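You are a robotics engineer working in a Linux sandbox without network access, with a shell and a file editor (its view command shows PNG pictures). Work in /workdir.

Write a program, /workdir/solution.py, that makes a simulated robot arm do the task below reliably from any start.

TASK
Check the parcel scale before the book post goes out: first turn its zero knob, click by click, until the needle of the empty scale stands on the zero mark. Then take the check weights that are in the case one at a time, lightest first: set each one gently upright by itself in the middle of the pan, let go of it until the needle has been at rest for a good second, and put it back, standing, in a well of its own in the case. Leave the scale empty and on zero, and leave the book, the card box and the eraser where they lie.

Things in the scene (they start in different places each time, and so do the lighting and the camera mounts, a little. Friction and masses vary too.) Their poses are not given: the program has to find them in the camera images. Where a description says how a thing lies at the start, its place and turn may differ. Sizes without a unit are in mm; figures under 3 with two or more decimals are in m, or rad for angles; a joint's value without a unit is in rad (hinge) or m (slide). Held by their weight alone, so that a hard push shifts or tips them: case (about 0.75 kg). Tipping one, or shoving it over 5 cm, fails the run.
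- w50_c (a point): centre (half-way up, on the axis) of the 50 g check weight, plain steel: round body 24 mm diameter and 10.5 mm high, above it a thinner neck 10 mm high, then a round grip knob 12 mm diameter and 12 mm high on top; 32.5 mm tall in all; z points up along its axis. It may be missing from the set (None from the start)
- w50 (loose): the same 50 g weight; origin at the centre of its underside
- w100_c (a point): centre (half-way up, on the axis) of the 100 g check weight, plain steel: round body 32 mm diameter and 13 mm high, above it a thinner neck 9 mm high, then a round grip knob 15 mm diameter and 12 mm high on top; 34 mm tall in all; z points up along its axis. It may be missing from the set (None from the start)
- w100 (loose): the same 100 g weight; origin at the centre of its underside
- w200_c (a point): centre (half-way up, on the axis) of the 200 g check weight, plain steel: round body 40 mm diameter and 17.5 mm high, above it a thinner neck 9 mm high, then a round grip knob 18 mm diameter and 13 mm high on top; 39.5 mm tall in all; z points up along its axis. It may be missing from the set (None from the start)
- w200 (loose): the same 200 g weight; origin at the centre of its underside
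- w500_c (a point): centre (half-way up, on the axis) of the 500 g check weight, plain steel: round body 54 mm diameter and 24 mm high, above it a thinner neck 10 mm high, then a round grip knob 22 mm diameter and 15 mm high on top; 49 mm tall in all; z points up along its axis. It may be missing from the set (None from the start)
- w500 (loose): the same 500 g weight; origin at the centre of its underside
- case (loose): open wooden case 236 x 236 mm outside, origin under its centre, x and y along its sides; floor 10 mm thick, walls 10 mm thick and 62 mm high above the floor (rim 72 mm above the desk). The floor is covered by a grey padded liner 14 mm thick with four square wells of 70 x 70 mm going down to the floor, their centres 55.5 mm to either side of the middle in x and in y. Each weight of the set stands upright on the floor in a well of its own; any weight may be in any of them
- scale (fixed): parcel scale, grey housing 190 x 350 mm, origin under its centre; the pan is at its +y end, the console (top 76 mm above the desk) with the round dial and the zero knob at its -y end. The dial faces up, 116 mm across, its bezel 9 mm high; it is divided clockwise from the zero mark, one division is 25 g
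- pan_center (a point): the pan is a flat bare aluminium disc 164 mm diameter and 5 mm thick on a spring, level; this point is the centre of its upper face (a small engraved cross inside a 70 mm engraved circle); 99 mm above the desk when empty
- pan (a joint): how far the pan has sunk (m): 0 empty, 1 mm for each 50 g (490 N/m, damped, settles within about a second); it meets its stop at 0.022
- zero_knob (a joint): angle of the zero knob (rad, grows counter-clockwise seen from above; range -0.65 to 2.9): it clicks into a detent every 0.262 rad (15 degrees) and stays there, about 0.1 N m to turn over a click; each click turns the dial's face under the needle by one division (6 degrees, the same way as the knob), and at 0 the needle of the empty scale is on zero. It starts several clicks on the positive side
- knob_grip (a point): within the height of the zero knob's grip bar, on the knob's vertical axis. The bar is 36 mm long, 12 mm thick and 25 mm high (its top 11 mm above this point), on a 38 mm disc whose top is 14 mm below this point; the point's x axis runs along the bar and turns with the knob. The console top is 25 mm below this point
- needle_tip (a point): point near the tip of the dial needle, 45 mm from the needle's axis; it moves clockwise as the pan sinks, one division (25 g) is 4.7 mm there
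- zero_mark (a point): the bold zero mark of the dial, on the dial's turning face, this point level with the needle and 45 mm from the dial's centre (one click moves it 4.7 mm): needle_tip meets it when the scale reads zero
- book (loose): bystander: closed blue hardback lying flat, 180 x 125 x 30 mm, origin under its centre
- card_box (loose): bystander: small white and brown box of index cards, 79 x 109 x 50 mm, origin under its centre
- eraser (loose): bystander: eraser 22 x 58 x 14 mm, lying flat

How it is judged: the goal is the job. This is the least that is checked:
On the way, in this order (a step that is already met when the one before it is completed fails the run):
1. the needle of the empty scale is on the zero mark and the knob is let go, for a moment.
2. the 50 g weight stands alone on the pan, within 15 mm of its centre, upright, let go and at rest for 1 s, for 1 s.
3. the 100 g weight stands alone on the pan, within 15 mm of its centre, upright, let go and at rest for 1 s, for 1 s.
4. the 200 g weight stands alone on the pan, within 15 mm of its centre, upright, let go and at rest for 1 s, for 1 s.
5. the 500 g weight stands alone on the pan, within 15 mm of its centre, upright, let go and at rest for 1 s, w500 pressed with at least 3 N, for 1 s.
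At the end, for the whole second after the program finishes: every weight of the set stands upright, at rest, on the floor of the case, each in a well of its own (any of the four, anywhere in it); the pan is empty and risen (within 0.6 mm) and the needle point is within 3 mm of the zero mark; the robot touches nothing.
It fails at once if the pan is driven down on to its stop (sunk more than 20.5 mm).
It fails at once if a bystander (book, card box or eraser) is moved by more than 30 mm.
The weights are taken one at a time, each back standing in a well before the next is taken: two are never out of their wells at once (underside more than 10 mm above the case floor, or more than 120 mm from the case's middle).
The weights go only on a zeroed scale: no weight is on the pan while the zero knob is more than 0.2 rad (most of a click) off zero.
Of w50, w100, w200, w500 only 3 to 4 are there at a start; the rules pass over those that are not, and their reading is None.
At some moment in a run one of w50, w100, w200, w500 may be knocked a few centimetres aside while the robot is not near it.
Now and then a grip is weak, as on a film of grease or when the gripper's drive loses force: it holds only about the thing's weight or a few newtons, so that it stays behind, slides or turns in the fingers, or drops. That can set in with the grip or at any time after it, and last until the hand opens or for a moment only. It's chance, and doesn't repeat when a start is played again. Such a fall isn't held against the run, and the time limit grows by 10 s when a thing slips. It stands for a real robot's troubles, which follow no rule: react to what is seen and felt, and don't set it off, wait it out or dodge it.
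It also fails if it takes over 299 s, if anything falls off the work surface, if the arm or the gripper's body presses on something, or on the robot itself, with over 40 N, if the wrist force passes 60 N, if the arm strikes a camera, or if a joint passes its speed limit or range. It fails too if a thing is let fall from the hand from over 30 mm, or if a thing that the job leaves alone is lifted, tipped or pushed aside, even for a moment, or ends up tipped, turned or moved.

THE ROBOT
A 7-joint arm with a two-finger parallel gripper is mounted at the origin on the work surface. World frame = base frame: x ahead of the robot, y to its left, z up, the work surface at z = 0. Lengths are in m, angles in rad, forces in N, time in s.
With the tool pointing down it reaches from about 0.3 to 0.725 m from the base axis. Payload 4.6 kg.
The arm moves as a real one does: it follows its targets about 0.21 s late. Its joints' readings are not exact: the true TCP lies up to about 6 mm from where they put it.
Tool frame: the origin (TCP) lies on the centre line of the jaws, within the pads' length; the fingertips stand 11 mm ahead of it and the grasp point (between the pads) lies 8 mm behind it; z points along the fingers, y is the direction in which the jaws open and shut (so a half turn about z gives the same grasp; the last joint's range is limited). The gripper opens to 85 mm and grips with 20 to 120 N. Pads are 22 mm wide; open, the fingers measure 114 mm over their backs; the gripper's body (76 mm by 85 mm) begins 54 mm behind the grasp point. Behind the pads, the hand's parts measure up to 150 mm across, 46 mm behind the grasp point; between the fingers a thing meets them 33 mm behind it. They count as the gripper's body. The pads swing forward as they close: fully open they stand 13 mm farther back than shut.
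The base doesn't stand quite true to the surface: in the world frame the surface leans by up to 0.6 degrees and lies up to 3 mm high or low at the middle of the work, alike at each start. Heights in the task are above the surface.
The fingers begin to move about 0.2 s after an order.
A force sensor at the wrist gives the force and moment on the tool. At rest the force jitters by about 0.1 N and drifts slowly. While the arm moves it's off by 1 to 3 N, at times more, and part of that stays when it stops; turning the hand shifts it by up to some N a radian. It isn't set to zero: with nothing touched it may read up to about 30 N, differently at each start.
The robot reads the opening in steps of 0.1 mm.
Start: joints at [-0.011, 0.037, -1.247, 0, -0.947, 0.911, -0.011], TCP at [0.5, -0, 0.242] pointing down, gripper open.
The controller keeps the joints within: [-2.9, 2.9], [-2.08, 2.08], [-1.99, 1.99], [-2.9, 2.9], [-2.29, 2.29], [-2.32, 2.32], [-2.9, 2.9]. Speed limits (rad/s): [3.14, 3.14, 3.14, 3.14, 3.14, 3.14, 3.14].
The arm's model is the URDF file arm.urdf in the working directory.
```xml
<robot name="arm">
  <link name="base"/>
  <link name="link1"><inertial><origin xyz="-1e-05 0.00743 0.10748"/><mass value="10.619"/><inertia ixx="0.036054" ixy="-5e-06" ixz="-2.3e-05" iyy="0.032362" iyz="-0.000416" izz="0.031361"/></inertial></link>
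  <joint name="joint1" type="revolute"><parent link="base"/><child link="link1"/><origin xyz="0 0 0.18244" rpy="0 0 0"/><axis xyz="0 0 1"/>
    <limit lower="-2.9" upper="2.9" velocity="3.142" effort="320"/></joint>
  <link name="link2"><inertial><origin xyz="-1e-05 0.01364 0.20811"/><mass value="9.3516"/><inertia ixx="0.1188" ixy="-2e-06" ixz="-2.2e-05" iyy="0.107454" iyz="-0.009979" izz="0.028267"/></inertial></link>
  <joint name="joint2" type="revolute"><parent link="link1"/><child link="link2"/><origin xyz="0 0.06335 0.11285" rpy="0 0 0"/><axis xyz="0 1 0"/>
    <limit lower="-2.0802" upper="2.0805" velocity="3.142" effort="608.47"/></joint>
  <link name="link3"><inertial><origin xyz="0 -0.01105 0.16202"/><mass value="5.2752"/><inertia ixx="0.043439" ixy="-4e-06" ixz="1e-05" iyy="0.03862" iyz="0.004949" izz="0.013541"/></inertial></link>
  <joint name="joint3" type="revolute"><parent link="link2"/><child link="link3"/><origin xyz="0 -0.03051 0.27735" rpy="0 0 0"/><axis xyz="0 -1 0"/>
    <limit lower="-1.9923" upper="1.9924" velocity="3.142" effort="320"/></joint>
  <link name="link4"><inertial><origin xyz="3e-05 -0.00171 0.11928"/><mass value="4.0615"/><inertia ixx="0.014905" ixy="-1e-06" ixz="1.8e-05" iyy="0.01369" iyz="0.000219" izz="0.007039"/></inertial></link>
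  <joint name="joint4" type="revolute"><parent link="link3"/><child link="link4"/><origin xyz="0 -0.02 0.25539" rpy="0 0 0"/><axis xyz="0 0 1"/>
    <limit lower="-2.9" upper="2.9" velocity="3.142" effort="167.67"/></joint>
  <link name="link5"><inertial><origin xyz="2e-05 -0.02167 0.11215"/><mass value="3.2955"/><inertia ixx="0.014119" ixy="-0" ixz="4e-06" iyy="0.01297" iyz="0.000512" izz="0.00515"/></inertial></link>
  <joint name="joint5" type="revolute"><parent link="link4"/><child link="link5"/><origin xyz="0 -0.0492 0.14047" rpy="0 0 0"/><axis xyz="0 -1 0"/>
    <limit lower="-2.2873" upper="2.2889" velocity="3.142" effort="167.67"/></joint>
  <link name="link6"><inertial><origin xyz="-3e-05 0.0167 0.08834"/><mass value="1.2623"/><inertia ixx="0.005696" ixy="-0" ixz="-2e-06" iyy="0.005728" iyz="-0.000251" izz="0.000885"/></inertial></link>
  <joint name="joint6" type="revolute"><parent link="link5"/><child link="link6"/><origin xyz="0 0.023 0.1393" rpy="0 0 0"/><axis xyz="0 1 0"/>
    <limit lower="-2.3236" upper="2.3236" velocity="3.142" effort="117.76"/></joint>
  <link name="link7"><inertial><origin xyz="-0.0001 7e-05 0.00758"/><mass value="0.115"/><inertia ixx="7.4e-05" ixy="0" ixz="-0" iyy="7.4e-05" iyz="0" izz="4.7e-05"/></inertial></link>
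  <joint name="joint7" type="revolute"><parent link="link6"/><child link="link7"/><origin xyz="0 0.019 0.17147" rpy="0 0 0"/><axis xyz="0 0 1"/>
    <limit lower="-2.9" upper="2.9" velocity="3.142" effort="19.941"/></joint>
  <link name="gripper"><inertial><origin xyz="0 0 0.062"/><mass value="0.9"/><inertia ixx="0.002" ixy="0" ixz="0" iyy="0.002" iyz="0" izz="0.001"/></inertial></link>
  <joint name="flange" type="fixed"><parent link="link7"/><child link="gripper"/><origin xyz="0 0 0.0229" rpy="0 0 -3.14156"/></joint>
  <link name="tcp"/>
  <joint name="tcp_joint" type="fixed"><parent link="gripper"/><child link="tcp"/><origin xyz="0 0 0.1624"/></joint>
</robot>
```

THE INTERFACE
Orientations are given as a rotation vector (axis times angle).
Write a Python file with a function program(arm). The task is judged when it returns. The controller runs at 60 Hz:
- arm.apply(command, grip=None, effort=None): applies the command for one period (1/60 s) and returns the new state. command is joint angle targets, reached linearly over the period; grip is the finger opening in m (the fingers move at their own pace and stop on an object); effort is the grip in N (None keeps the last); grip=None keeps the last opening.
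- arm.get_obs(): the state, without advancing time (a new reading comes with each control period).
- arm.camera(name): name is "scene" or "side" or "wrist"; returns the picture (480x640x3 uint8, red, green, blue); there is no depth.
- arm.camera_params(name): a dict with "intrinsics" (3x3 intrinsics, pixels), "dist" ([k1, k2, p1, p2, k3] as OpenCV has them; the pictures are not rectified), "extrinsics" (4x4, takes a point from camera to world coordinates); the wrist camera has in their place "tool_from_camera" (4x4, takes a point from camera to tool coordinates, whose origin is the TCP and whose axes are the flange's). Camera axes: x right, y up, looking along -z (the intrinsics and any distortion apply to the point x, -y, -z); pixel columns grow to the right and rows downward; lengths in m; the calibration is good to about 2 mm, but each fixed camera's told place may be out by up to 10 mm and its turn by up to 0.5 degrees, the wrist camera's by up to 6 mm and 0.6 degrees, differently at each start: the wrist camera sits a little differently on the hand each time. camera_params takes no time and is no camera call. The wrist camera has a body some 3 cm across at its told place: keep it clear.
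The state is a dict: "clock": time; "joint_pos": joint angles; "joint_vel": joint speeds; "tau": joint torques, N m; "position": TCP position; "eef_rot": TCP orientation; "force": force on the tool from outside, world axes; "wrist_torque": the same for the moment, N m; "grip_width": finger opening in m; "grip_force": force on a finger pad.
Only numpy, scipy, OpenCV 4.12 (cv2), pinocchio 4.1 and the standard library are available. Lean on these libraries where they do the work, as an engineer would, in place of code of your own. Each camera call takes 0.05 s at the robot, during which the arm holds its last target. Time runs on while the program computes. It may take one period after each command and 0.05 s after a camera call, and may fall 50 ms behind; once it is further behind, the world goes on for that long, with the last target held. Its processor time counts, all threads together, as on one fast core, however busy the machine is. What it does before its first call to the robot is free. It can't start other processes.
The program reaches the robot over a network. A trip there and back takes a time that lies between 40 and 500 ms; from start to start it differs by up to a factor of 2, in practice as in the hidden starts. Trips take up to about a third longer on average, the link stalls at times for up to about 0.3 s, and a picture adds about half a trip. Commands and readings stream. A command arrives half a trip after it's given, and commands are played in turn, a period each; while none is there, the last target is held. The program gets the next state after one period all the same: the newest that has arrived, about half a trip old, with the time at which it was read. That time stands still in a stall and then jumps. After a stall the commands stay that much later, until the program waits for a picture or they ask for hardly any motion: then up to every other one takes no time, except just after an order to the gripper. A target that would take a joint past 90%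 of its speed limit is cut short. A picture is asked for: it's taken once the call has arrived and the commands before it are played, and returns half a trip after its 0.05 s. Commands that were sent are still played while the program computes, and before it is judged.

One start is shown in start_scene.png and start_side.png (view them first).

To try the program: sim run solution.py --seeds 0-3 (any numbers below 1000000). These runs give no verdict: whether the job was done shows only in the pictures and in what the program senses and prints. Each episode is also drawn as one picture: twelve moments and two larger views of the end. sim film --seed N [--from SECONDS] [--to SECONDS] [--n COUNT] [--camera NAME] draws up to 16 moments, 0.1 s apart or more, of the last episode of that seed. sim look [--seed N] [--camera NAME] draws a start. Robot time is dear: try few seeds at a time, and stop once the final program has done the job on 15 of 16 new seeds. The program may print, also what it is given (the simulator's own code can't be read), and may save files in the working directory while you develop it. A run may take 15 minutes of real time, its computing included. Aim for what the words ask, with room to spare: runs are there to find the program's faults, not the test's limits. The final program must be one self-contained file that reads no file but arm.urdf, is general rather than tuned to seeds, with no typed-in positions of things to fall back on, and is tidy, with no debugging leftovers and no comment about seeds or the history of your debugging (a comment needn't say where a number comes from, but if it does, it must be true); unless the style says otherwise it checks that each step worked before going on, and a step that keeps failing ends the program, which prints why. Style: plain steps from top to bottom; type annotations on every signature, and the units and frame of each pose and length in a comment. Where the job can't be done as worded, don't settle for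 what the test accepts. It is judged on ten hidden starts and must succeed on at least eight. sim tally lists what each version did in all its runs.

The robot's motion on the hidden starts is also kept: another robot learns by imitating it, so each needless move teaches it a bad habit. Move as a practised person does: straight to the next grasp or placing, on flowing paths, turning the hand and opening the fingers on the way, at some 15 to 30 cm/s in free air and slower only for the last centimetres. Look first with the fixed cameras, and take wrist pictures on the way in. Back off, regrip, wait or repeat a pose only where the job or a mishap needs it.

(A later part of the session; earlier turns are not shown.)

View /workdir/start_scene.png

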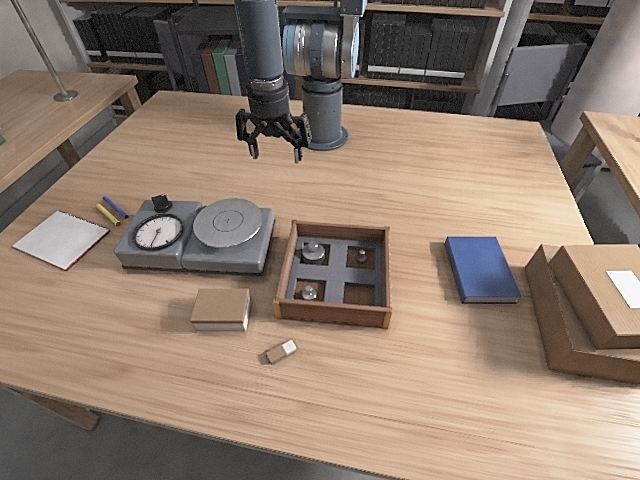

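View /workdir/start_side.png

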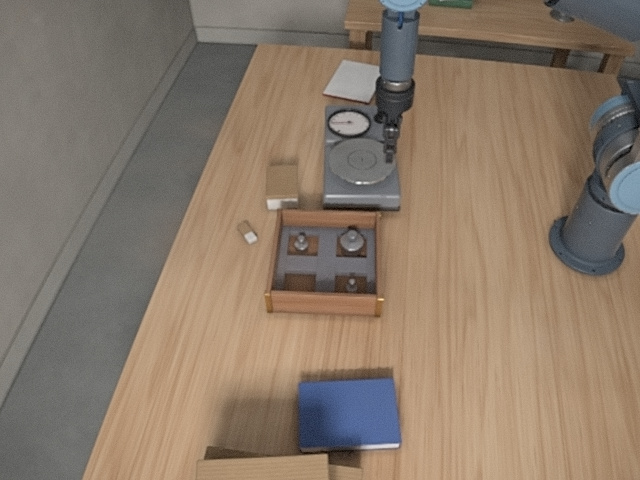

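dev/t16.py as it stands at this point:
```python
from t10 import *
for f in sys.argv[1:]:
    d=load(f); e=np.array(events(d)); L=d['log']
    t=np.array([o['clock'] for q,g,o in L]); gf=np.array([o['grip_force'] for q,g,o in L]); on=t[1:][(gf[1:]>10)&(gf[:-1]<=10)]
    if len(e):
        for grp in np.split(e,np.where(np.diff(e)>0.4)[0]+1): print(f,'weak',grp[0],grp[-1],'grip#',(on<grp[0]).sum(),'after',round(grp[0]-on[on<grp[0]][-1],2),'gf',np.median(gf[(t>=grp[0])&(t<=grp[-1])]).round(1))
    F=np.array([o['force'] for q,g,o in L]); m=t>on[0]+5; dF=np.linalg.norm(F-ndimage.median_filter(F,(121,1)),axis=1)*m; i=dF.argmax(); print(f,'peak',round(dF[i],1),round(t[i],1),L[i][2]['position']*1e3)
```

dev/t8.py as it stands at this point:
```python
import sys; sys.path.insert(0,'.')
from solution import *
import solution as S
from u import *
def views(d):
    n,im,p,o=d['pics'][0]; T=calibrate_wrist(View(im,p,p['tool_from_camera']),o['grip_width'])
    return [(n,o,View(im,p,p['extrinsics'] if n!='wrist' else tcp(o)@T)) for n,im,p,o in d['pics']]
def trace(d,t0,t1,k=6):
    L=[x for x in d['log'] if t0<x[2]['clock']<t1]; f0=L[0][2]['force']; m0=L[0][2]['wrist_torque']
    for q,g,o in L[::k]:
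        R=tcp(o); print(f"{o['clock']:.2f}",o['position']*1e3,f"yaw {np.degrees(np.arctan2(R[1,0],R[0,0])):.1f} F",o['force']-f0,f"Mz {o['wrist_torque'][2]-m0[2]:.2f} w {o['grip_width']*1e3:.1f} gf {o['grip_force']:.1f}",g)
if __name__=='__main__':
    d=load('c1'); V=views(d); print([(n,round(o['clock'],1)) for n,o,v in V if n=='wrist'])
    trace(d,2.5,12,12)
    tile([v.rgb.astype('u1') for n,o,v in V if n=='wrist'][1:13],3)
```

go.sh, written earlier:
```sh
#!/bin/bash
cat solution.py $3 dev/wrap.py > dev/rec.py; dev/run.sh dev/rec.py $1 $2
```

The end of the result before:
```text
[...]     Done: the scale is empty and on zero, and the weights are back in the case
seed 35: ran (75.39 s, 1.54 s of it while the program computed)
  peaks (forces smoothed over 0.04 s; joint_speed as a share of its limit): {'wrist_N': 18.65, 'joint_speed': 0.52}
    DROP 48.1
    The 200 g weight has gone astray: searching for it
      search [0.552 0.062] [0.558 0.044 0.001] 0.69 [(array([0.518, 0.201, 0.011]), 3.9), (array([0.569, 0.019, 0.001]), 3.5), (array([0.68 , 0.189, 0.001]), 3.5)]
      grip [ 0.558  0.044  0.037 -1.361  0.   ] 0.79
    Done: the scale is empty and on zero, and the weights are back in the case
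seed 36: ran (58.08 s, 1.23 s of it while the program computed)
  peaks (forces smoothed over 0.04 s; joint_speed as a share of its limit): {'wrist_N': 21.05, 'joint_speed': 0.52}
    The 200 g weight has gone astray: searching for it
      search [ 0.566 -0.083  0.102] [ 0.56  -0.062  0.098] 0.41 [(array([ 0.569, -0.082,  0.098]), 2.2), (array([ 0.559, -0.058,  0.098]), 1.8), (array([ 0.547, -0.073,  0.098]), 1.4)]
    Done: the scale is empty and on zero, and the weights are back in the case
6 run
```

```bash
cd /workdir; python3 dev/t16.py j33 j36 2>/dev/null; python3 - <<'E'
import sys; sys.path.insert(0,'dev')
from t8 import *
d=load('j31'); w=[im for n,im,p,o in d['pics'] if n=='wrist' and o['grip_width']>0.07 and o['clock']>5]; tile(w[:3],3)
E
```

View /workdir/dev/a.png

```text
j33 weak 14.03 14.91 grip# 2 after 0.38 gf 2.4
j33 weak 16.27 17.19 grip# 3 after 0.27 gf 1.0
j33 weak 18.56 19.44 grip# 4 after 0.29 gf 1.7
j33 peak 13.4 48.7 [572.88 130.46  54.61]
j36 weak 34.02 34.02 grip# 5 after 0.8 gf nan
j36 peak 13.6 45.2 [630.1  130.78  54.97]
```

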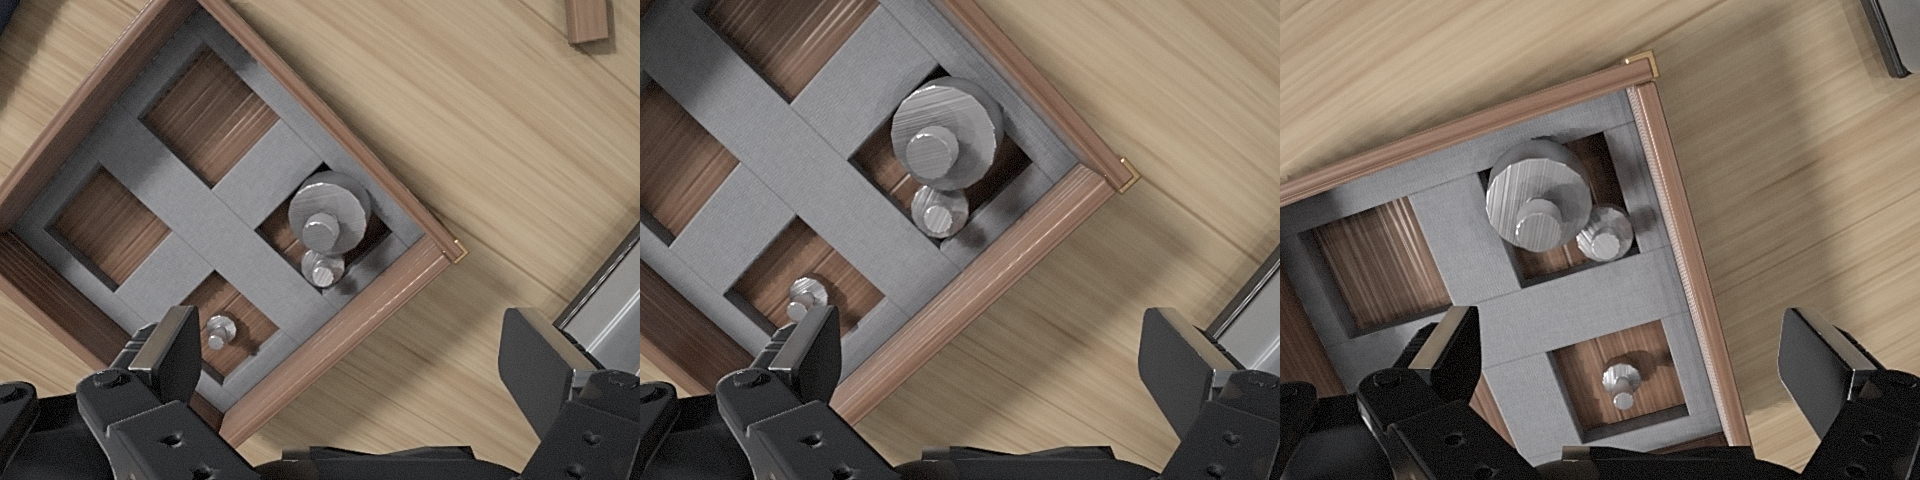

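```bash
cd /workdir; cp solution.py dev/v3.py; sed -n '1,100p' solution.py; echo ......; sed -n '/^def find_weights/,$p' solution.py | sed -n '/^class Desk/,/^# ----.*the robot/p'; sed -n '/^def survey/,$p' solution.py | head -150
```

```text
"""Zero a parcel scale, then weigh each check weight and put it back in its case.

Lengths are in m, angles in rad, forces in N and times in s. Places are in the world (robot
base) frame unless a comment says otherwise. A hand pose is [x, y, z, yaw, lean]: the TCP, the
heading of the tool's x axis, and how far the fingers lean from straight down towards that heading.
"""
from __future__ import annotations

from dataclasses import dataclass
from itertools import product
from typing import Any, Callable

import cv2
import numpy as np
import pinocchio as pin
from scipy import ndimage
from scipy.optimize import least_squares, linear_sum_assignment

Array = np.ndarray
Leg = tuple[Array, float]  # a hand pose and the speed (m/s) at which to go there
Outline = tuple[Array, Array]  # points on an object's edges (N x 3, m) and their tangents


@dataclass(frozen=True)
class Weight:
    """The shape of a check weight; heights are in m above its underside."""
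    grams: int
    body_radius: float  # m
    body_top: float
    knob_radius: float  # m
    knob_bottom: float
    knob_top: float


WEIGHTS = (Weight(50, 0.012, 0.0105, 0.006, 0.0205, 0.0325),
           Weight(100, 0.016, 0.013, 0.0075, 0.022, 0.034),
           Weight(200, 0.020, 0.0175, 0.009, 0.0265, 0.0395),
           Weight(500, 0.027, 0.024, 0.011, 0.034, 0.049))

# The scale's shape, in m: heights above the desk, radii, and the housing's extent in the scale's
# own axes, counted from the pan's centre.
DECK_Z, CONSOLE_Z, FACE_Z, COLLAR_Z, NEEDLE_Z = 0.050, 0.076, 0.078, 0.079, 0.082
BEZEL_Z, DISC_Z, PAN_Z, BAR_Z = 0.085, 0.087, 0.099, 0.112
COLLAR_RADIUS, PAN_RING_RADIUS, FACE_RADIUS, BEZEL_RADIUS, PAN_RADIUS = 0.0231, 0.035, 0.053, 0.058, 0.082
HOUSING_HALF_X, HOUSING_Y, CONSOLE_Y = 0.095, (-0.26, 0.09), -0.1
BAR_THICKNESS = 0.012  # m, the zero knob's grip bar
CLICK, DIVISION = np.radians(15), np.radians(6)  # one click, at the knob and on the dial
GRAMS_PER_DIVISION, SINK_PER_GRAM = 25, 0.001 / 50  # g, m

# The case's shape, in m: lengths in its own frame, heights above its floor.
FLOOR_Z = 0.010  # the floor above the desk
LINER_TOP, RIM_TOP = 0.014, 0.062
WELL_HALF, CASE_INNER, CASE_OUTER = 0.035, 0.108, 0.118
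WELLS = 0.0555 * np.array([(1, 1), (1, -1), (-1, -1), (-1, 1)])

# The hand's shape, in m in the tool frame.
TIP = 0.011  # the shut fingertips, ahead of the TCP
FINGER = np.vstack([np.linspace((0.011, 0.0, TIP), (0.011, 0.008, TIP), 3),  # y from the pad's face
                    np.linspace((0.011, 0.0145, TIP - 0.007), (0.014, 0.033, TIP - 0.048), 10)])
BODY_CORNER = (0.038, 0.065, TIP - 0.073)

# The square of desk (m) that the fixed cameras search; it covers the arm's reach ahead.
REACH_CENTRE, REACH_HALF = np.array([0.5, 0.0]), 0.5

RATE = 60  # control periods a second
FAST, MEDIUM, SLOW, GENTLE = 0.27, 0.15, 0.06, 0.03  # m/s
BLEND = 0.4  # s over which a path's starts, stops and corners are rounded
WRIST_TURN = 2.82  # rad, how far the hand may turn from the arm's own heading
GRIP_FORCE = 20.0  # N
YIELD = np.array([1e-4, 1e-4, 0.2e-4])  # m/s along x, y, z for each N felt while turning the knob
SLIDE = 0.017  # m, the farthest a weight can slide down the pads and still be held
REST = 2.0  # s for which the needle must stand still
# A fallen weight is stood up on the pan, with the hand turned from the first lean to the second,
# at a heading (from the arm's own) at which the wrist can do that.
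RIGHTING_LEANS, RIGHTING_YAW = np.radians((-15, 75)), -1.0
TRIES = 5


class Failure(Exception):
    """A step has failed for good; the message says why."""


class Lost(Exception):
    """A weight is not where it should be; `place` (xy) is where to search for it."""

    def __init__(self, place: Array) -> None:
        super().__init__()
        self.place = place[:2]


# ---------------------------------------------------------------- geometry and pictures

def wrap(angle: Any, period: float = 2 * np.pi) -> Any:
    return (angle + period / 2) % period - period / 2


def heading(angle: Any) -> Array:
    return np.stack([np.cos(angle), np.sin(angle)], -1)


......
class Desk:
    """What is known of the things on the desk."""
    dial: Array  # xyz of the desk under the dial, as the scene camera places it
    pan: Array  # xyz of the empty pan's centre
    scale_yaw: float  # heading of the scale's x axis, along which the empty scale's needle points
    case: Case
    wells: dict[Weight, int]  # each weight's own well
    bases: dict[Weight, Array]  # xyz of each weight's underside's centre, as last known

    def loaded_pan(self, weight: Weight) -> Array:
        """The pan's centre (xyz) with the weight on it."""
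        return self.pan - (0, 0, weight.grams * SINK_PER_GRAM)

    def height(self, xy: Array, weight: Weight) -> Array:
        """The height (m) of the topmost surface at the xy places, leaving out that weight."""
        local = np.abs(turned(xy - self.case.centre[:2], -self.case.yaw))
        across, well = local.max(-1), np.abs(local - WELLS[0]).max(-1)
        z = self.case.centre[2] + np.select(
            [well < WELL_HALF, across < CASE_INNER, across < CASE_OUTER], [0, LINER_TOP, RIM_TOP], -FLOOR_Z)
        x, y = np.moveaxis(turned(xy - self.pan[:2], -self.scale_yaw), -1, 0)
        housing = (np.abs(x) < HOUSING_HALF_X) & (HOUSING_Y[0] < y) & (y < HOUSING_Y[1])
        z = np.where(housing, self.pan[2] - PAN_Z + np.where(y < CONSOLE_Y, BEZEL_Z, DECK_Z), z)
        z = np.where(np.hypot(x, y) < PAN_RADIUS, self.pan[2], z)
        for other, base in self.bases.items():
            if other != weight:
                off = np.linalg.norm(xy - base[:2], axis=-1)
                z = np.select([off < other.knob_radius, off < other.body_radius],
                              [base[2] + other.knob_top, base[2] + other.body_top], z)
        return z

    def on_pan(self, places: Array) -> Array:
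        return np.linalg.norm(places[..., :2] - self.pan[:2], axis=-1) < PAN_RADIUS

    def supports(self, weight: Weight, near: Array, half: float, step: float) -> Array:
        """The places (N x 3) that could bear the weight, within `half` of the xy place."""
        xy = near[:2] + grid(half, step).reshape(-1, 2)
        across = np.abs(turned(xy - self.case.centre[:2], -self.case.yaw)).max(-1)
        free = (across < CASE_INNER - 0.006) | (across > CASE_OUTER + 0.006)
        for other, base in self.bases.items():
            if other != weight:
                free &= np.linalg.norm(xy - base[:2], axis=1) > other.body_radius + 0.01
        xy = xy[free]
        places = at_height(xy, np.where(self.on_pan(xy), self.loaded_pan(weight)[2], self.height(xy, weight)))
        beside = np.linalg.norm(xy - self.pan[:2], axis=1) > PAN_RADIUS - 0.012
        under_pan = at_height(xy[self.on_pan(xy) & beside], self.pan[2] - PAN_Z + DECK_Z)
        return np.concatenate([places, under_pan])


# ---------------------------------------------------------------- the robot
def survey(robot: Robot, case: Case) -> tuple[Case, dict[Weight, tuple[int, Array]]]:
    """Look down on the whole case, with the jaws along one of its diagonals for the next grip."""
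    yaw = robot.pose[3] + wrap(case.yaw + np.pi / 4 - robot.pose[3], np.pi / 2)
    lookout = np.r_[case.centre[:2] - 0.012 * heading(yaw), 0.24, yaw, 0]
    robot.go((at_least(robot.pose, 0.09), FAST), (lookout, FAST))
    view = robot.look()
    case = find_case(view, case)
    return case, find_weights(view, case)


def reach_for(robot: Robot, desk: Desk, weight: Weight) -> None:
    """Bring the open fingers round the weight's knob, looking afresh on the way down."""
    base, well = desk.bases[weight], desk.wells[weight]
    in_well = desk.case.holds(well, base)
    hover = np.r_[base[:2], base[2] + 0.1, choose_grip(robot, desk, weight, base)[3], 0]
    robot.fingers(opening_for(weight) + 0.012)
    if in_well:
        robot.go((at_least(robot.pose, 0.08), FAST), (hover, FAST))
    else:
        robot.go((at_least(robot.pose, 0.17), FAST), (at_least(hover, 0.15), FAST))
    view = robot.look()
    if in_well:
        desk.case = find_case(view, desk.case)
    base, score = find_weight([view], weight, desk.case.room(well, weight) if in_well else base[None])
    print(weight.grams, base.round(4), (1e3*turned(base[:2]-desk.case.well(well)[:2],-desk.case.yaw)).round(1), round(score, 2))
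    if in_well and score < 0.55:
        raise Lost(base)
    desk.bases[weight] = base
    hold = choose_grip(robot, desk, weight, base)
    robot.fingers(opening_for(weight))
    if not robot.lower((raised(hold, 0.055), FAST), (raised(hold, 0.015), MEDIUM), (hold, SLOW), limit=6):
        raise Lost(base)


def seen_in_hand(view: View, weight: Weight, base: Array, yaw: float, shifts: Array) -> Array:
    """How well the held weight's outline, where the fingers leave it in sight, agrees with the
    picture after each shift (N x 3, m) from `base`."""
    points, tangents = weight_outline(weight, base)
    ahead = (points[:, :2] - base[:2]) @ heading(yaw) > 0.75 * weight.body_radius
    shown = ahead | (points[:, 2] > base[2] + weight.knob_bottom)
    return edge_scores(view, view.colour, (points[shown], tangents[shown]), shifts, 3.0)


def seat_in_hand(robot: Robot, weight: Weight, base: Array) -> Array:
    """Where the underside's centre of the weight just gripped is, from the TCP (world axes)."""
    shifts = at_height(turned(grid(0.004, 0.0002).reshape(-1, 2) * (1, 0.5), robot.pose[3]), 0)
    below = np.r_[robot.pose[:2], base[2]]
    scores = seen_in_hand(robot.look_in_hand(), weight, below, robot.pose[3], shifts)
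    return below + shifts[scores.argmax()] - robot.pose[:3]


def slid_down(robot: Robot, weight: Weight, seat: Array) -> float:
    """How far (m) the held weight has slid down the pads from its `seat`."""
    slides = np.arange(-0.002, SLIDE, 0.00025)
    scores = seen_in_hand(robot.look_in_hand(), weight, robot.pose[:3] + seat, robot.pose[3],
                          np.outer(slides, (0, 0, -1)))
    print("  slide", (seat*1e3).round(1), round(1e3*slides[scores.argmax()],1), scores.max().round(2), scores[slides < 0.002].max().round(2), scores[slides > 0.004].max().round(2))
    return float(slides[scores.argmax()]) if scores.max() > scores[slides < 0.002].max() + 0.08 else 0.0


def carrying_legs(desk: Desk, start: Array, goal: Array, offset: Array) -> list[Leg]:
    """The way of a held weight's underside from `start` to just above `goal`, over the case's
    rim and the pan, as legs for the hand, whose pose is `offset` from that underside."""
    clear, way = desk.pan[2] + 0.022, goal[:2] - start[:2]
    corner = way * min(0.03 / (np.linalg.norm(way) + 1e-6), 0.5)
    in_case = np.abs(turned(start[:2] - desk.case.centre[:2], -desk.case.yaw)).max() < CASE_INNER
    turn_off = clear - 0.03 if in_case else clear - 0.005
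    places = [(start + (0, 0, 0.006), SLOW), (np.r_[start[:2], turn_off], FAST),
              (np.r_[start[:2] + corner, clear], FAST), (np.r_[goal[:2] - corner, clear], FAST),
              (np.r_[goal[:2], max(clear - 0.03, goal[2] + SLIDE)], FAST),
              (np.r_[goal[:2], min(clear - 0.03, goal[2] + 0.04)], FAST), (goal + (0, 0, SLIDE), MEDIUM)]
    if goal[2] + SLIDE > clear - 0.03:
        del places[5]
    return [(np.r_[place, 0, 0] + offset, speed) for place, speed in places]


def move_weight(robot: Robot, desk: Desk, weight: Weight, goal: Array) -> None:
    """Grip the weight between the open fingers, stand it on `goal` (xyz) and let go."""
    start, hold, thickness = desk.bases[weight], robot.pose, 2 * weight.knob_radius
    offset = np.r_[0, 0, hold[2] - start[2], hold[3:]]

    def troubled() -> bool:
        """The weight has gone, or the grip is weak while it can still be put straight back."""
        over_start = np.linalg.norm(robot.pose[:2] - start[:2]) < 0.01
        return not robot.holds(thickness) or (over_start and not robot.grips_firmly())

    for _ in range(TRIES):
        if not robot.grasp(thickness):
            robot.release(opening_for(weight))
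            raise Lost(start)
        seat = seat_in_hand(robot, weight, start)
        arrived = robot.go(*carrying_legs(desk, start, goal, offset), stop=troubled)
        rest = np.r_[goal, 0, 0] + offset if arrived else hold
        if not arrived and robot.holds(thickness):
            print(f"The grip on the {weight.grams} g weight is weak: setting it back")
            robot.go((at_least(rest, min(robot.pose[2], rest[2] + SLIDE)), MEDIUM))
        if robot.holds(thickness):
            rest = raised(rest, slid_down(robot, weight, seat) + (0.0003 if desk.on_pan(rest) else 0.0008))
            robot.lower((raised(rest, min(0.006, robot.pose[2] - rest[2])), SLOW), (rest, GENTLE),
                        limit=0.01 * weight.grams + 4)
        if not robot.holds(thickness):
            raise Lost(robot.state["position"])
        robot.settle()
        robot.release(opening_for(weight))
        if arrived:
            desk.bases[weight] = goal
            return
        robot.go((hold, SLOW))
    raise Failure(f"the grip on the {weight.grams} g weight stays weak")


def read_at_rest(robot: Robot, desk: Desk, rest: float) -> float:
    """Wait until the needle has stood still for `rest` (s); returns its reading in g."""
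    start = since = robot.state["clock"]
    resting = np.inf
    while robot.state["clock"] < start + 12:
        robot.wait(0.25)
        needle = needle_heading(robot.look_from("scene"), desk.dial)
        grams = wrap(desk.scale_yaw - needle - 2) + 2
        grams *= GRAMS_PER_DIVISION / DIVISION
        if abs(grams - resting) > GRAMS_PER_DIVISION / 2:
            resting, since = grams, robot.state["clock"]
        if robot.state["clock"] - since >= rest:
            return grams
    raise Failure("the needle does not come to rest")


def weigh(robot: Robot, desk: Desk, weight: Weight) -> None:
    """Stand the weight in the middle of the pan and leave it alone until the needle rests."""
    middle = desk.loaded_pan(weight)
    move_weight(robot, desk, weight, middle)
    robot.fingers(opening_for(weight) + 0.012)
    grams = read_at_rest(robot, desk, REST)
    base, score = find_weight([robot.look()], weight, desk.supports(weight, middle, 0.008, 0.001))
    print(f"The {weight.grams} g weight reads about {grams:.0f} g", (1e3*(base-middle)).round(1), round(score,2))
    if score < 0.22 or abs(grams - weight.grams) > GRAMS_PER_DIVISION + 0.25 * weight.grams:
        raise Lost(middle)
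    hold = grip_pose(weight, base, *robot.pose[3:])
    if np.linalg.norm(hold - robot.pose) > 0.004:
        robot.go((hold, SLOW))


# ---------------------------------------------------------------- after a slip

def look_down(robot: Robot, place: Array, z: float, turn: float = 0.0) -> View:
    """A wrist picture from the height z above the xy place, with the fingers out of the way and
    the hand turned by `turn` towards the middle of its range."""
    yaw = np.clip(robot.pose[3] - np.copysign(turn, robot.pose[3]), -1.9, 1.9)
    robot.fingers(0.085)
    robot.go((at_least(robot.pose, 0.16), FAST), (np.r_[place[:2] - 0.012 * heading(yaw), z, yaw, 0], FAST))
```

```bash
cd /workdir && sed -n 1,420p solution.py
```

```bash
cd /workdir && sed -n 420,800p solution.py
```

```bash
cd /workdir && sed -n 800,1200p solution.py; cat dev/go.sh dev/hook2.py dev/t8.py dev/t20.py; ls dev
```

```text
"""Zero a parcel scale, then weigh each check weight and put it back in its case.

Lengths are in m, angles in rad, forces in N and times in s. Places are in the world (robot
base) frame unless a comment says otherwise. A hand pose is [x, y, z, yaw, lean]: the TCP, the
heading of the tool's x axis, and how far the fingers lean from straight down towards that heading.
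"""
from __future__ import annotations

from dataclasses import dataclass
from itertools import product
from typing import Any, Callable

import cv2
import numpy as np
import pinocchio as pin
from scipy import ndimage
from scipy.optimize import least_squares, linear_sum_assignment

Array = np.ndarray
Leg = tuple[Array, float]  # a hand pose and the speed (m/s) at which to go there
Outline = tuple[Array, Array]  # points on an object's edges (N x 3, m) and their tangents


@dataclass(frozen=True)
class Weight:
    """The shape of a check weight; heights are in m above its underside."""
    grams: int
    body_radius: float  # m
    body_top: float
    knob_radius: float  # m
    knob_bottom: float
    knob_top: float


WEIGHTS = (Weight(50, 0.012, 0.0105, 0.006, 0.0205, 0.0325),
           Weight(100, 0.016, 0.013, 0.0075, 0.022, 0.034),
           Weight(200, 0.020, 0.0175, 0.009, 0.0265, 0.0395),
           Weight(500, 0.027, 0.024, 0.011, 0.034, 0.049))

# The scale's shape, in m: heights above the desk, radii, and the housing's extent in the scale's
# own axes, counted from the pan's centre.
DECK_Z, CONSOLE_Z, FACE_Z, COLLAR_Z, NEEDLE_Z = 0.050, 0.076, 0.078, 0.079, 0.082
BEZEL_Z, DISC_Z, PAN_Z, BAR_Z = 0.085, 0.087, 0.099, 0.112
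COLLAR_RADIUS, PAN_RING_RADIUS, FACE_RADIUS, BEZEL_RADIUS, PAN_RADIUS = 0.0231, 0.035, 0.053, 0.058, 0.082
HOUSING_HALF_X, HOUSING_Y, CONSOLE_Y = 0.095, (-0.26, 0.09), -0.1
BAR_THICKNESS = 0.012  # m, the zero knob's grip bar
CLICK, DIVISION = np.radians(15), np.radians(6)  # one click, at the knob and on the dial
GRAMS_PER_DIVISION, SINK_PER_GRAM = 25, 0.001 / 50  # g, m

# The case's shape, in m: lengths in its own frame, heights above its floor.
FLOOR_Z = 0.010  # the floor above the desk
LINER_TOP, RIM_TOP = 0.014, 0.062
WELL_HALF, CASE_INNER, CASE_OUTER = 0.035, 0.108, 0.118
WELLS = 0.0555 * np.array([(1, 1), (1, -1), (-1, -1), (-1, 1)])

# The hand's shape, in m in the tool frame.
TIP = 0.011  # the shut fingertips, ahead of the TCP
FINGER = np.vstack([np.linspace((0.011, 0.0, TIP), (0.011, 0.008, TIP), 3),  # y from the pad's face
                    np.linspace((0.011, 0.0145, TIP - 0.007), (0.014, 0.033, TIP - 0.048), 10)])
BODY_CORNER = (0.038, 0.065, TIP - 0.073)

# The square of desk (m) that the fixed cameras search; it covers the arm's reach ahead.
REACH_CENTRE, REACH_HALF = np.array([0.5, 0.0]), 0.5

RATE = 60  # control periods a second
FAST, MEDIUM, SLOW, GENTLE = 0.27, 0.15, 0.06, 0.03  # m/s
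BLEND = 0.4  # s over which a path's starts, stops and corners are rounded
WRIST_TURN = 2.82  # rad, how far the hand may turn from the arm's own heading
GRIP_FORCE = 20.0  # N
YIELD = np.array([1e-4, 1e-4, 0.2e-4])  # m/s along x, y, z for each N felt while turning the knob
SLIDE = 0.017  # m, the farthest a weight can slide down the pads and still be held
REST = 2.0  # s for which the needle must stand still
# A fallen weight is stood up on the pan, with the hand turned from the first lean to the second,
# at a heading (from the arm's own) at which the wrist can do that.
RIGHTING_LEANS, RIGHTING_YAW = np.radians((-15, 75)), -1.0
TRIES = 5


class Failure(Exception):
    """A step has failed for good; the message says why."""


class Lost(Exception):
    """A weight is not where it should be; `place` (xy) is where to search for it."""

    def __init__(self, place: Array) -> None:
        super().__init__()
        self.place = place[:2]


# ---------------------------------------------------------------- geometry and pictures

def wrap(angle: Any, period: float = 2 * np.pi) -> Any:
    return (angle + period / 2) % period - period / 2


def heading(angle: Any) -> Array:
    return np.stack([np.cos(angle), np.sin(angle)], -1)


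def turned(xy: Array, angle: float) -> Array:
    return xy @ np.array([heading(angle), heading(angle + np.pi / 2)])


def at_height(xy: Array, z: Any) -> Array:
    return np.concatenate([xy, np.broadcast_to(z, xy.shape[:-1])[..., None]], -1)


def grid(half: float, step: float) -> Array:
    """A square grid of xy offsets (m) about zero; rows run along x."""
    ticks = step * np.arange(-round(half / step), round(half / step) + 1)
    return np.stack(np.meshgrid(ticks, ticks, indexing="ij"), -1)


def sample(image: Array, pixels: Array) -> Array:
    return cv2.remap(image, pixels.astype(np.float32), None, cv2.INTER_LINEAR,
                     borderMode=cv2.BORDER_REPLICATE)


def in_picture(pixels: Array) -> Array:
    return (np.abs(pixels - (319.5, 239.5)) < (316, 236)).all(-1)


class View:
    """A picture with its camera's model; `pose` takes camera points to the world."""

    def __init__(self, image: Array, params: dict[str, Array], pose: Array) -> None:
        self.params, self.pose, self.eye = params, pose, pose[:3, 3]
        self.rgb = cv2.GaussianBlur(image.astype(np.float32), (0, 0), 0.7)
        self.light = cv2.cvtColor(self.rgb, cv2.COLOR_RGB2GRAY)
        red, _, blue = cv2.split(self.rgb)
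        self.warmth = 255 * (red - blue) / (red + blue + 20)  # high on wood, nil on grey things
        self.colour = cv2.GaussianBlur(cv2.merge([self.light, 0.7 * self.warmth]), (0, 0), 1)

    def project(self, points: Array) -> Array:
        local = (points - self.eye) @ self.pose[:3, :3]
        x, y = -local[..., 0] / local[..., 2], local[..., 1] / local[..., 2]
        k, r2, matrix = self.params["dist"], x * x + y * y, self.params["intrinsics"]
        gain = 1 + r2 * (k[0] + r2 * (k[1] + r2 * k[4]))
        return np.stack([matrix[0, 0] * gain * x + matrix[0, 2],
                         matrix[1, 1] * gain * y + matrix[1, 2]], -1)

    def flat(self, channel: Array, xy: Array, z: float) -> Array:
        """The picture's values at points xy of the level plane at height z."""
        return sample(channel, self.project(at_height(xy, z)))

    def normals(self, outline: Outline) -> tuple[Array, Array]:
        """An outline's pixels, and unit vectors to the left of its tangents in the picture."""
        pixels = self.project(outline[0])
        along = self.project(outline[0] + 1e-4 * outline[1]) - pixels
        return pixels, along[:, ::-1] * (1, -1) / np.linalg.norm(along, axis=1, keepdims=True)


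def match(image: Array, template: Array) -> Array:
    """Correlation with the template centred on each pixel."""
    score = cv2.matchTemplate(image.astype(np.float32), template.astype(np.float32),
                              cv2.TM_CCOEFF_NORMED)
    return np.pad(score, len(template) // 2)


def peak(score: Array, places: Array, least: float, what: str) -> Array:
    if score.max() < least:
        raise Failure(f"cannot see {what}")
    return places.reshape(score.size, -1)[score.argmax()]


def contrast(channel: Array, pixels: Array, step: Array) -> Array:
    """The rise of a single channel across the pixels, or the size of a colour's change."""
    rise = sample(channel, pixels + step) - sample(channel, pixels - step)
    return rise if channel.ndim == 2 else np.sqrt(np.einsum("...i,...i", rise, rise))


def edge_scores(view: View, channel: Array, outline: Outline, shifts: Array,
                faint: float = 15.0) -> Array:
    """How well the outline lies on edges of the picture (up to 1) after each shift (N x 3, m).
    An edge whose contrast is `faint` counts half."""
    normals = 1.5 * view.normals(outline)[1]
    pixels = view.project(outline[0] + shifts[:, None])
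    across = contrast(channel, pixels, normals)
    along = np.abs(contrast(channel, pixels, normals[:, ::-1] * (1, -1)))
    return ((across - along) / (np.abs(across) + along + faint) * in_picture(pixels)).mean(1)


def fit(view: View, channel: Array, model: Callable[[Array], Outline],
        guess: Any, reaches: tuple[int, ...] = (5, 3, 2)) -> tuple[Array, float]:
    """Fit the model's parameters to edges within `reaches` pixels, at which the channel rises
    to the left of the tangents. Returns them with the share of the outline that lies on edges."""
    values = np.array(guess, float)
    for reach in reaches:
        pixels, normals = view.normals(model(values))
        offsets = np.arange(-reach, reach + 0.1, 0.25)
        rise = contrast(channel, pixels[:, None] + offsets[:, None] * normals[:, None],
                        normals[:, None])
        found = offsets[rise.argmax(1)]
        good = in_picture(pixels) & (np.abs(found) < reach) & (rise.max(1) > 5)
        edges = pixels + found[:, None] * normals

        def misses(change: Array) -> Array:
            moved = view.project(model(values + 1e-3 * change)[0])
            return np.r_[((moved - edges) * normals).sum(1)[good], 0.01 * change]

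        result = least_squares(misses, np.zeros_like(values), loss="cauchy",
                               f_scale=reach / 4, max_nfev=12, ftol=1e-3)
        values = values + 1e-3 * result.x
    hits = np.abs(result.fun[:good.sum()]) < 1.2
    return values, hits.sum() / max(in_picture(pixels).sum(), 1)


def join(*outlines: Outline) -> Outline:
    return np.concatenate([o[0] for o in outlines]), np.concatenate([o[1] for o in outlines])


def circle(centre: Array, radius: float, count: int = 40, sense: int = 1) -> Outline:
    """A level circle, run counter-clockwise (sense 1) or clockwise (-1) as seen from above."""
    angles = np.arange(count) * 2 * np.pi / count
    return (centre + at_height(radius * heading(angles), 0),
            at_height(sense * heading(angles + np.pi / 2), 0))


def rectangle(centre: Array, half: tuple[float, float], yaw: float, count: int) -> Outline:
    """A level rectangle, run clockwise as seen from above, with `count` points a side."""
    steps = np.linspace(0.8, -0.8, count)
    sides = [turned(np.c_[np.ones(count), steps], k * np.pi / 2) for k in range(4)]
    tangents = heading(yaw + np.repeat(np.arange(4) - 1, count) * np.pi / 2)
    return centre + at_height(turned(np.concatenate(sides) * half, yaw), 0), at_height(tangents, 0)


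def silhouette(view: View, top: Outline, depth: float) -> Outline:
    """The visible border of a solid that lies to the right of the outline and reaches `depth`
    (m) below it: the foot of the sides that face the camera, and the top of the others."""
    points, tangents = top
    facing = np.cross(tangents, view.eye - points)[:, 2] > 0
    return points - np.outer(facing, (0, 0, depth)), tangents


# ---------------------------------------------------------------- finding things

def calibrate_wrist(view: View, opening: float) -> Array:
    """Correct the wrist camera's mount from the open pads; `view` is posed in the tool frame."""
    edges = []
    for side in (1, -1):
        y, z = side * opening / 2, -0.0027  # m, tool frame: the pad's face and its tip
        for start, end in (((-0.0056, y, z), (0.0044, y, z)),
                           ((-0.0106, y, z - 0.013), (-0.0106, y, z - 0.004)),
                           ((0.0094, y + side * 0.0015, z), (0.0094, y + side * 0.006, z))):
            edges.append((np.linspace(start, end, 12),
                          np.tile(side * 100 * np.subtract(end, start), (12, 1))))
    points, tangents = join(*edges)
    shifts = np.concatenate([at_height(grid(0.008, 0.0005).reshape(-1, 2), z)
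                             for z in np.arange(-0.007, 0.008, 0.002)])
    best = shifts[edge_scores(view, view.light, (points, tangents), -shifts).argmax()]

    def roll(values: Array) -> Array:
        return pin.rpy.rpyToMatrix(0, 0, 10 * values[3])

    values, share = fit(view, view.light, lambda v: ((points - v[:3]) @ roll(v), tangents), (*best, 0))
    if share < 0.6:
        raise Failure("cannot see the finger pads to calibrate the wrist camera")
    return pin.SE3(roll(values), values[:3]).homogeneous @ view.pose


def find_dial(view: View, near: Array, half: float, desk: float) -> Array:
    """The point of the desk (xyz, at height `desk`) under the dial's centre, within `half` of
    the xy place `near`."""
    radius = np.linalg.norm(grid(0.06, 0.002), axis=-1)
    template = np.select([radius < FACE_RADIUS, radius < BEZEL_RADIUS], [1, -1.5])
    places = near + grid(half + 0.06, 0.002)
    xy = peak(match(view.flat(view.light, places, desk + NEEDLE_Z), template), places, 0.5, "the dial")
    xy, _ = fit(view, view.light, lambda v: silhouette(
        view, circle(np.r_[v, desk + BEZEL_Z], FACE_RADIUS, 60), BEZEL_Z - FACE_Z), xy, (4, 2))
    return np.r_[xy, desk]


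def needle_heading(view: View, dial: Array) -> float:
    """Where the needle points: the heading of the red line that leaves the dial's centre."""
    red, green, blue = cv2.split(view.rgb)
    redness = (2 * red - green - blue) / (view.light + 20)
    radii = np.linspace(0.011, 0.043, 24)[:, None]

    def best(angles: Array, aside: Array) -> float:
        angles, aside = (a.ravel() for a in np.meshgrid(angles, aside))
        starts = dial[:2] + aside[:, None] * heading(angles + np.pi / 2)
        rays = view.flat(redness, starts[:, None] + heading(angles)[:, None] * radii, dial[2] + NEEDLE_Z).mean(1)
        return float(np.average(angles, weights=np.exp(40 * (rays - rays.max()) / np.ptp(rays))))

    rough = best(np.radians(np.arange(-270, 90)), np.zeros(1))
    return float(wrap(best(rough + np.radians(np.arange(-9, 9.1, 0.25)), np.linspace(-0.003, 0.003, 21))))


def zero_heading(view: View, dial: Array) -> float:
    """Where the zero mark lies: the boldest mark, refined by the long marks that follow it."""
    angles, radii = np.radians(np.arange(0, 360, 0.5)), np.linspace(0.037, 0.046, 10)[:, None]
    places = dial[:2] + heading(angles)[:, None] * radii
    ring = view.flat(view.rgb[..., 0].copy(), places, dial[2] + FACE_Z).mean(1)
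    darkness = 1 - ring / ndimage.median_filter(ring, 61, mode="wrap")
    bold = angles[ndimage.gaussian_filter1d(darkness, 4, mode="wrap").argmax()]
    zeros = bold + np.radians(np.arange(-5, 5.1, 0.25))
    marks = ndimage.gaussian_filter1d(np.minimum(darkness, 0.3), 2, mode="wrap")
    long_marks = zeros[:, None] - 4 * DIVISION * np.arange(1, 11)
    return float(zeros[np.interp(long_marks, angles, marks, period=2 * np.pi).sum(1).argmax()])


def find_knob_roughly(view: View, dial: Array) -> Array:
    """The zero knob (xy): the dark spot on the console beside the dial."""
    places = dial[:2] + grid(0.16, 0.002)
    distance = np.linalg.norm(places - dial[:2], axis=-1)
    light = view.flat(view.light, places, DISC_Z)
    console = np.percentile(light[np.abs(distance - 0.075) < 0.008], 40)
    darkness = cv2.GaussianBlur(np.clip(1 - light / console, 0, 1) * (distance > 0.068), (0, 0), 5)
    return peak(darkness * (np.abs(distance - 0.09) < 0.012), places, 0.2, "the zero knob")


def find_knob(view: View, near: Array) -> Array:
    """The centre (xyz) of the dark collar on which the zero knob stands, near the xy place."""
    shade = 60 * np.log(view.light + 15)
    guess, shifts = np.r_[near, COLLAR_Z], at_height(grid(0.035, 0.001).reshape(-1, 2), 0)
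    guess += shifts[edge_scores(view, shade, circle(guess, COLLAR_RADIUS, 48, -1), shifts).argmax()]
    centre, share = fit(view, shade, lambda v: circle(v, COLLAR_RADIUS, 90, -1), guess, (6, 4, 2))
    if share < 0.4 or abs(centre[2] - COLLAR_Z) > 0.012:
        raise Failure("cannot see the zero knob from the wrist")
    return centre


def find_pan_roughly(view: View, near: Array, half: float) -> Array:
    """The pan's centre (xy) from its engraved circle, within `half` of the xy place `near`."""
    radius = np.linalg.norm(grid(0.045, 0.0015), axis=-1)
    template = np.exp(-((radius - PAN_RING_RADIUS) / 0.0015) ** 2)
    places = near + grid(half + 0.045, 0.0015)
    lines = cv2.morphologyEx(view.flat(view.light, places, PAN_Z), cv2.MORPH_BLACKHAT, np.ones((5, 5)))
    return peak(match(np.minimum(lines, 30), template), places, 0.25, "the pan")


def find_pan(view: View, near: Array) -> Array:
    """The centre of the empty pan's upper face (xyz), from a wrist picture."""
    centre, share = fit(view, view.light, lambda v: join(
        circle(v, PAN_RING_RADIUS + 0.0005, 60, -1), circle(v, PAN_RING_RADIUS - 0.0005, 60)),
        (*find_pan_roughly(view, near, 0.03), PAN_Z), (6, 4, 3))
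    if share < 0.5:
        raise Failure("cannot see the pan from the wrist")
    return centre


@dataclass
class Case:
    """The middle of the case's floor (xyz) and the heading of its x axis."""
    centre: Array
    yaw: float

    def well(self, index: int) -> Array:
        """The middle of the well's floor (xyz)."""
        return self.centre + np.r_[turned(WELLS[index], self.yaw), 0]

    def room(self, index: int, weight: Weight) -> Array:
        """Where in the well the weight's underside's centre can be (N x 3)."""
        offsets = grid(WELL_HALF - weight.body_radius + 0.003, 0.0012).reshape(-1, 2)
        return self.well(index) + at_height(turned(offsets, self.yaw), 0)

    def holds(self, index: int, base: Array) -> bool:
        """Whether a weight with its underside's centre at `base` stands on that well's floor."""
        offset = base - self.well(index)
        return bool(np.abs(turned(offset[:2], -self.yaw)).max() < WELL_HALF and offset[2] < 0.005)


def find_case_roughly(views: list[View]) -> Case:
    """The case, from the pattern of its grey liner within wooden walls."""
    places = REACH_CENTRE + grid(REACH_HALF, 0.004)
    wood = sum(np.clip(v.flat(v.warmth, places, FLOOR_Z + LINER_TOP), 0, 50) for v in views)
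    yaws, scores = np.radians(np.arange(-45, 45, 3)), []
    for yaw in yaws:
        local = np.abs(turned(grid(0.14, 0.004), -yaw))
        well = np.abs(local - WELLS[0]).max(-1)
        scores.append(match(wood, np.select(
            [local.max(-1) > CASE_INNER, well > WELL_HALF, well > WELL_HALF / 2], [1, 0, 1], 0.4)))
    best = int(np.argmax([score.max() for score in scores]))
    return Case(np.r_[peak(scores[best], places, 0.4, "the case"), FLOOR_Z], yaws[best])


def find_case(view: View, near: Case) -> Case:
    """The case, from the borders of its wells in a wrist picture."""
    def model(values: Array) -> Outline:
        case = Case(values[:3], 10 * values[3])
        rims = join(*(rectangle(case.well(i) + (0, 0, LINER_TOP), (WELL_HALF, WELL_HALF), case.yaw, 8)
                      for i in range(4)))
        return silhouette(view, (rims[0], -rims[1]), LINER_TOP)

    guess = np.r_[near.centre, near.yaw / 10]
    shifts = at_height(grid(0.024, 0.0015).reshape(-1, 2), 0)
    guess[:3] += shifts[edge_scores(view, view.warmth, model(guess), shifts).argmax()]
    values, share = fit(view, view.warmth, model, guess, (10, 5, 3))
    if share < 0.3:
        raise Failure("cannot see the case's wells from the wrist")
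    return Case(values[:3], 10 * values[3])


def weight_outline(weight: Weight, base: Array) -> Outline:
    """The rims of a standing weight's body and grip knob; `base` is its underside's centre."""
    return join(circle(base + (0, 0, weight.body_top), weight.body_radius, 32),
                circle(base + (0, 0, weight.knob_top), weight.knob_radius, 20))


def find_weight(views: list[View], weight: Weight, bases: Array) -> tuple[Array, float]:
    """Where the weight stands, of the places given for its underside's centre (N x 3), and how
    well the pictures agree: about 0.45 for steel on something grey, and twice that on wood."""
    def scores(places: Array) -> Array:
        middle = places.mean(0)
        shape = weight_outline(weight, middle)
        rim = circle(middle + (0, 0, weight.body_top), weight.body_radius, 24, -1)
        return np.mean([edge_scores(view, view.colour, shape, places - middle, 3.0)
                        + 0.5 * np.maximum(edge_scores(view, view.warmth, rim, places - middle), 0)
                        for view in views], 0)

    parts = np.array_split(bases, len(bases) // 3000 + 1)
    around = (bases[np.concatenate([scores(part) for part in parts]).argmax()]
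              + at_height(grid(0.0015, 0.00025).reshape(-1, 2), 0))
    fine = scores(around)
    return around[fine.argmax()], float(fine.max())


def find_weights(view: View, case: Case) -> dict[Weight, tuple[int, Array]]:
    """The well of each weight that stands in one, and its underside's centre (xyz)."""
```

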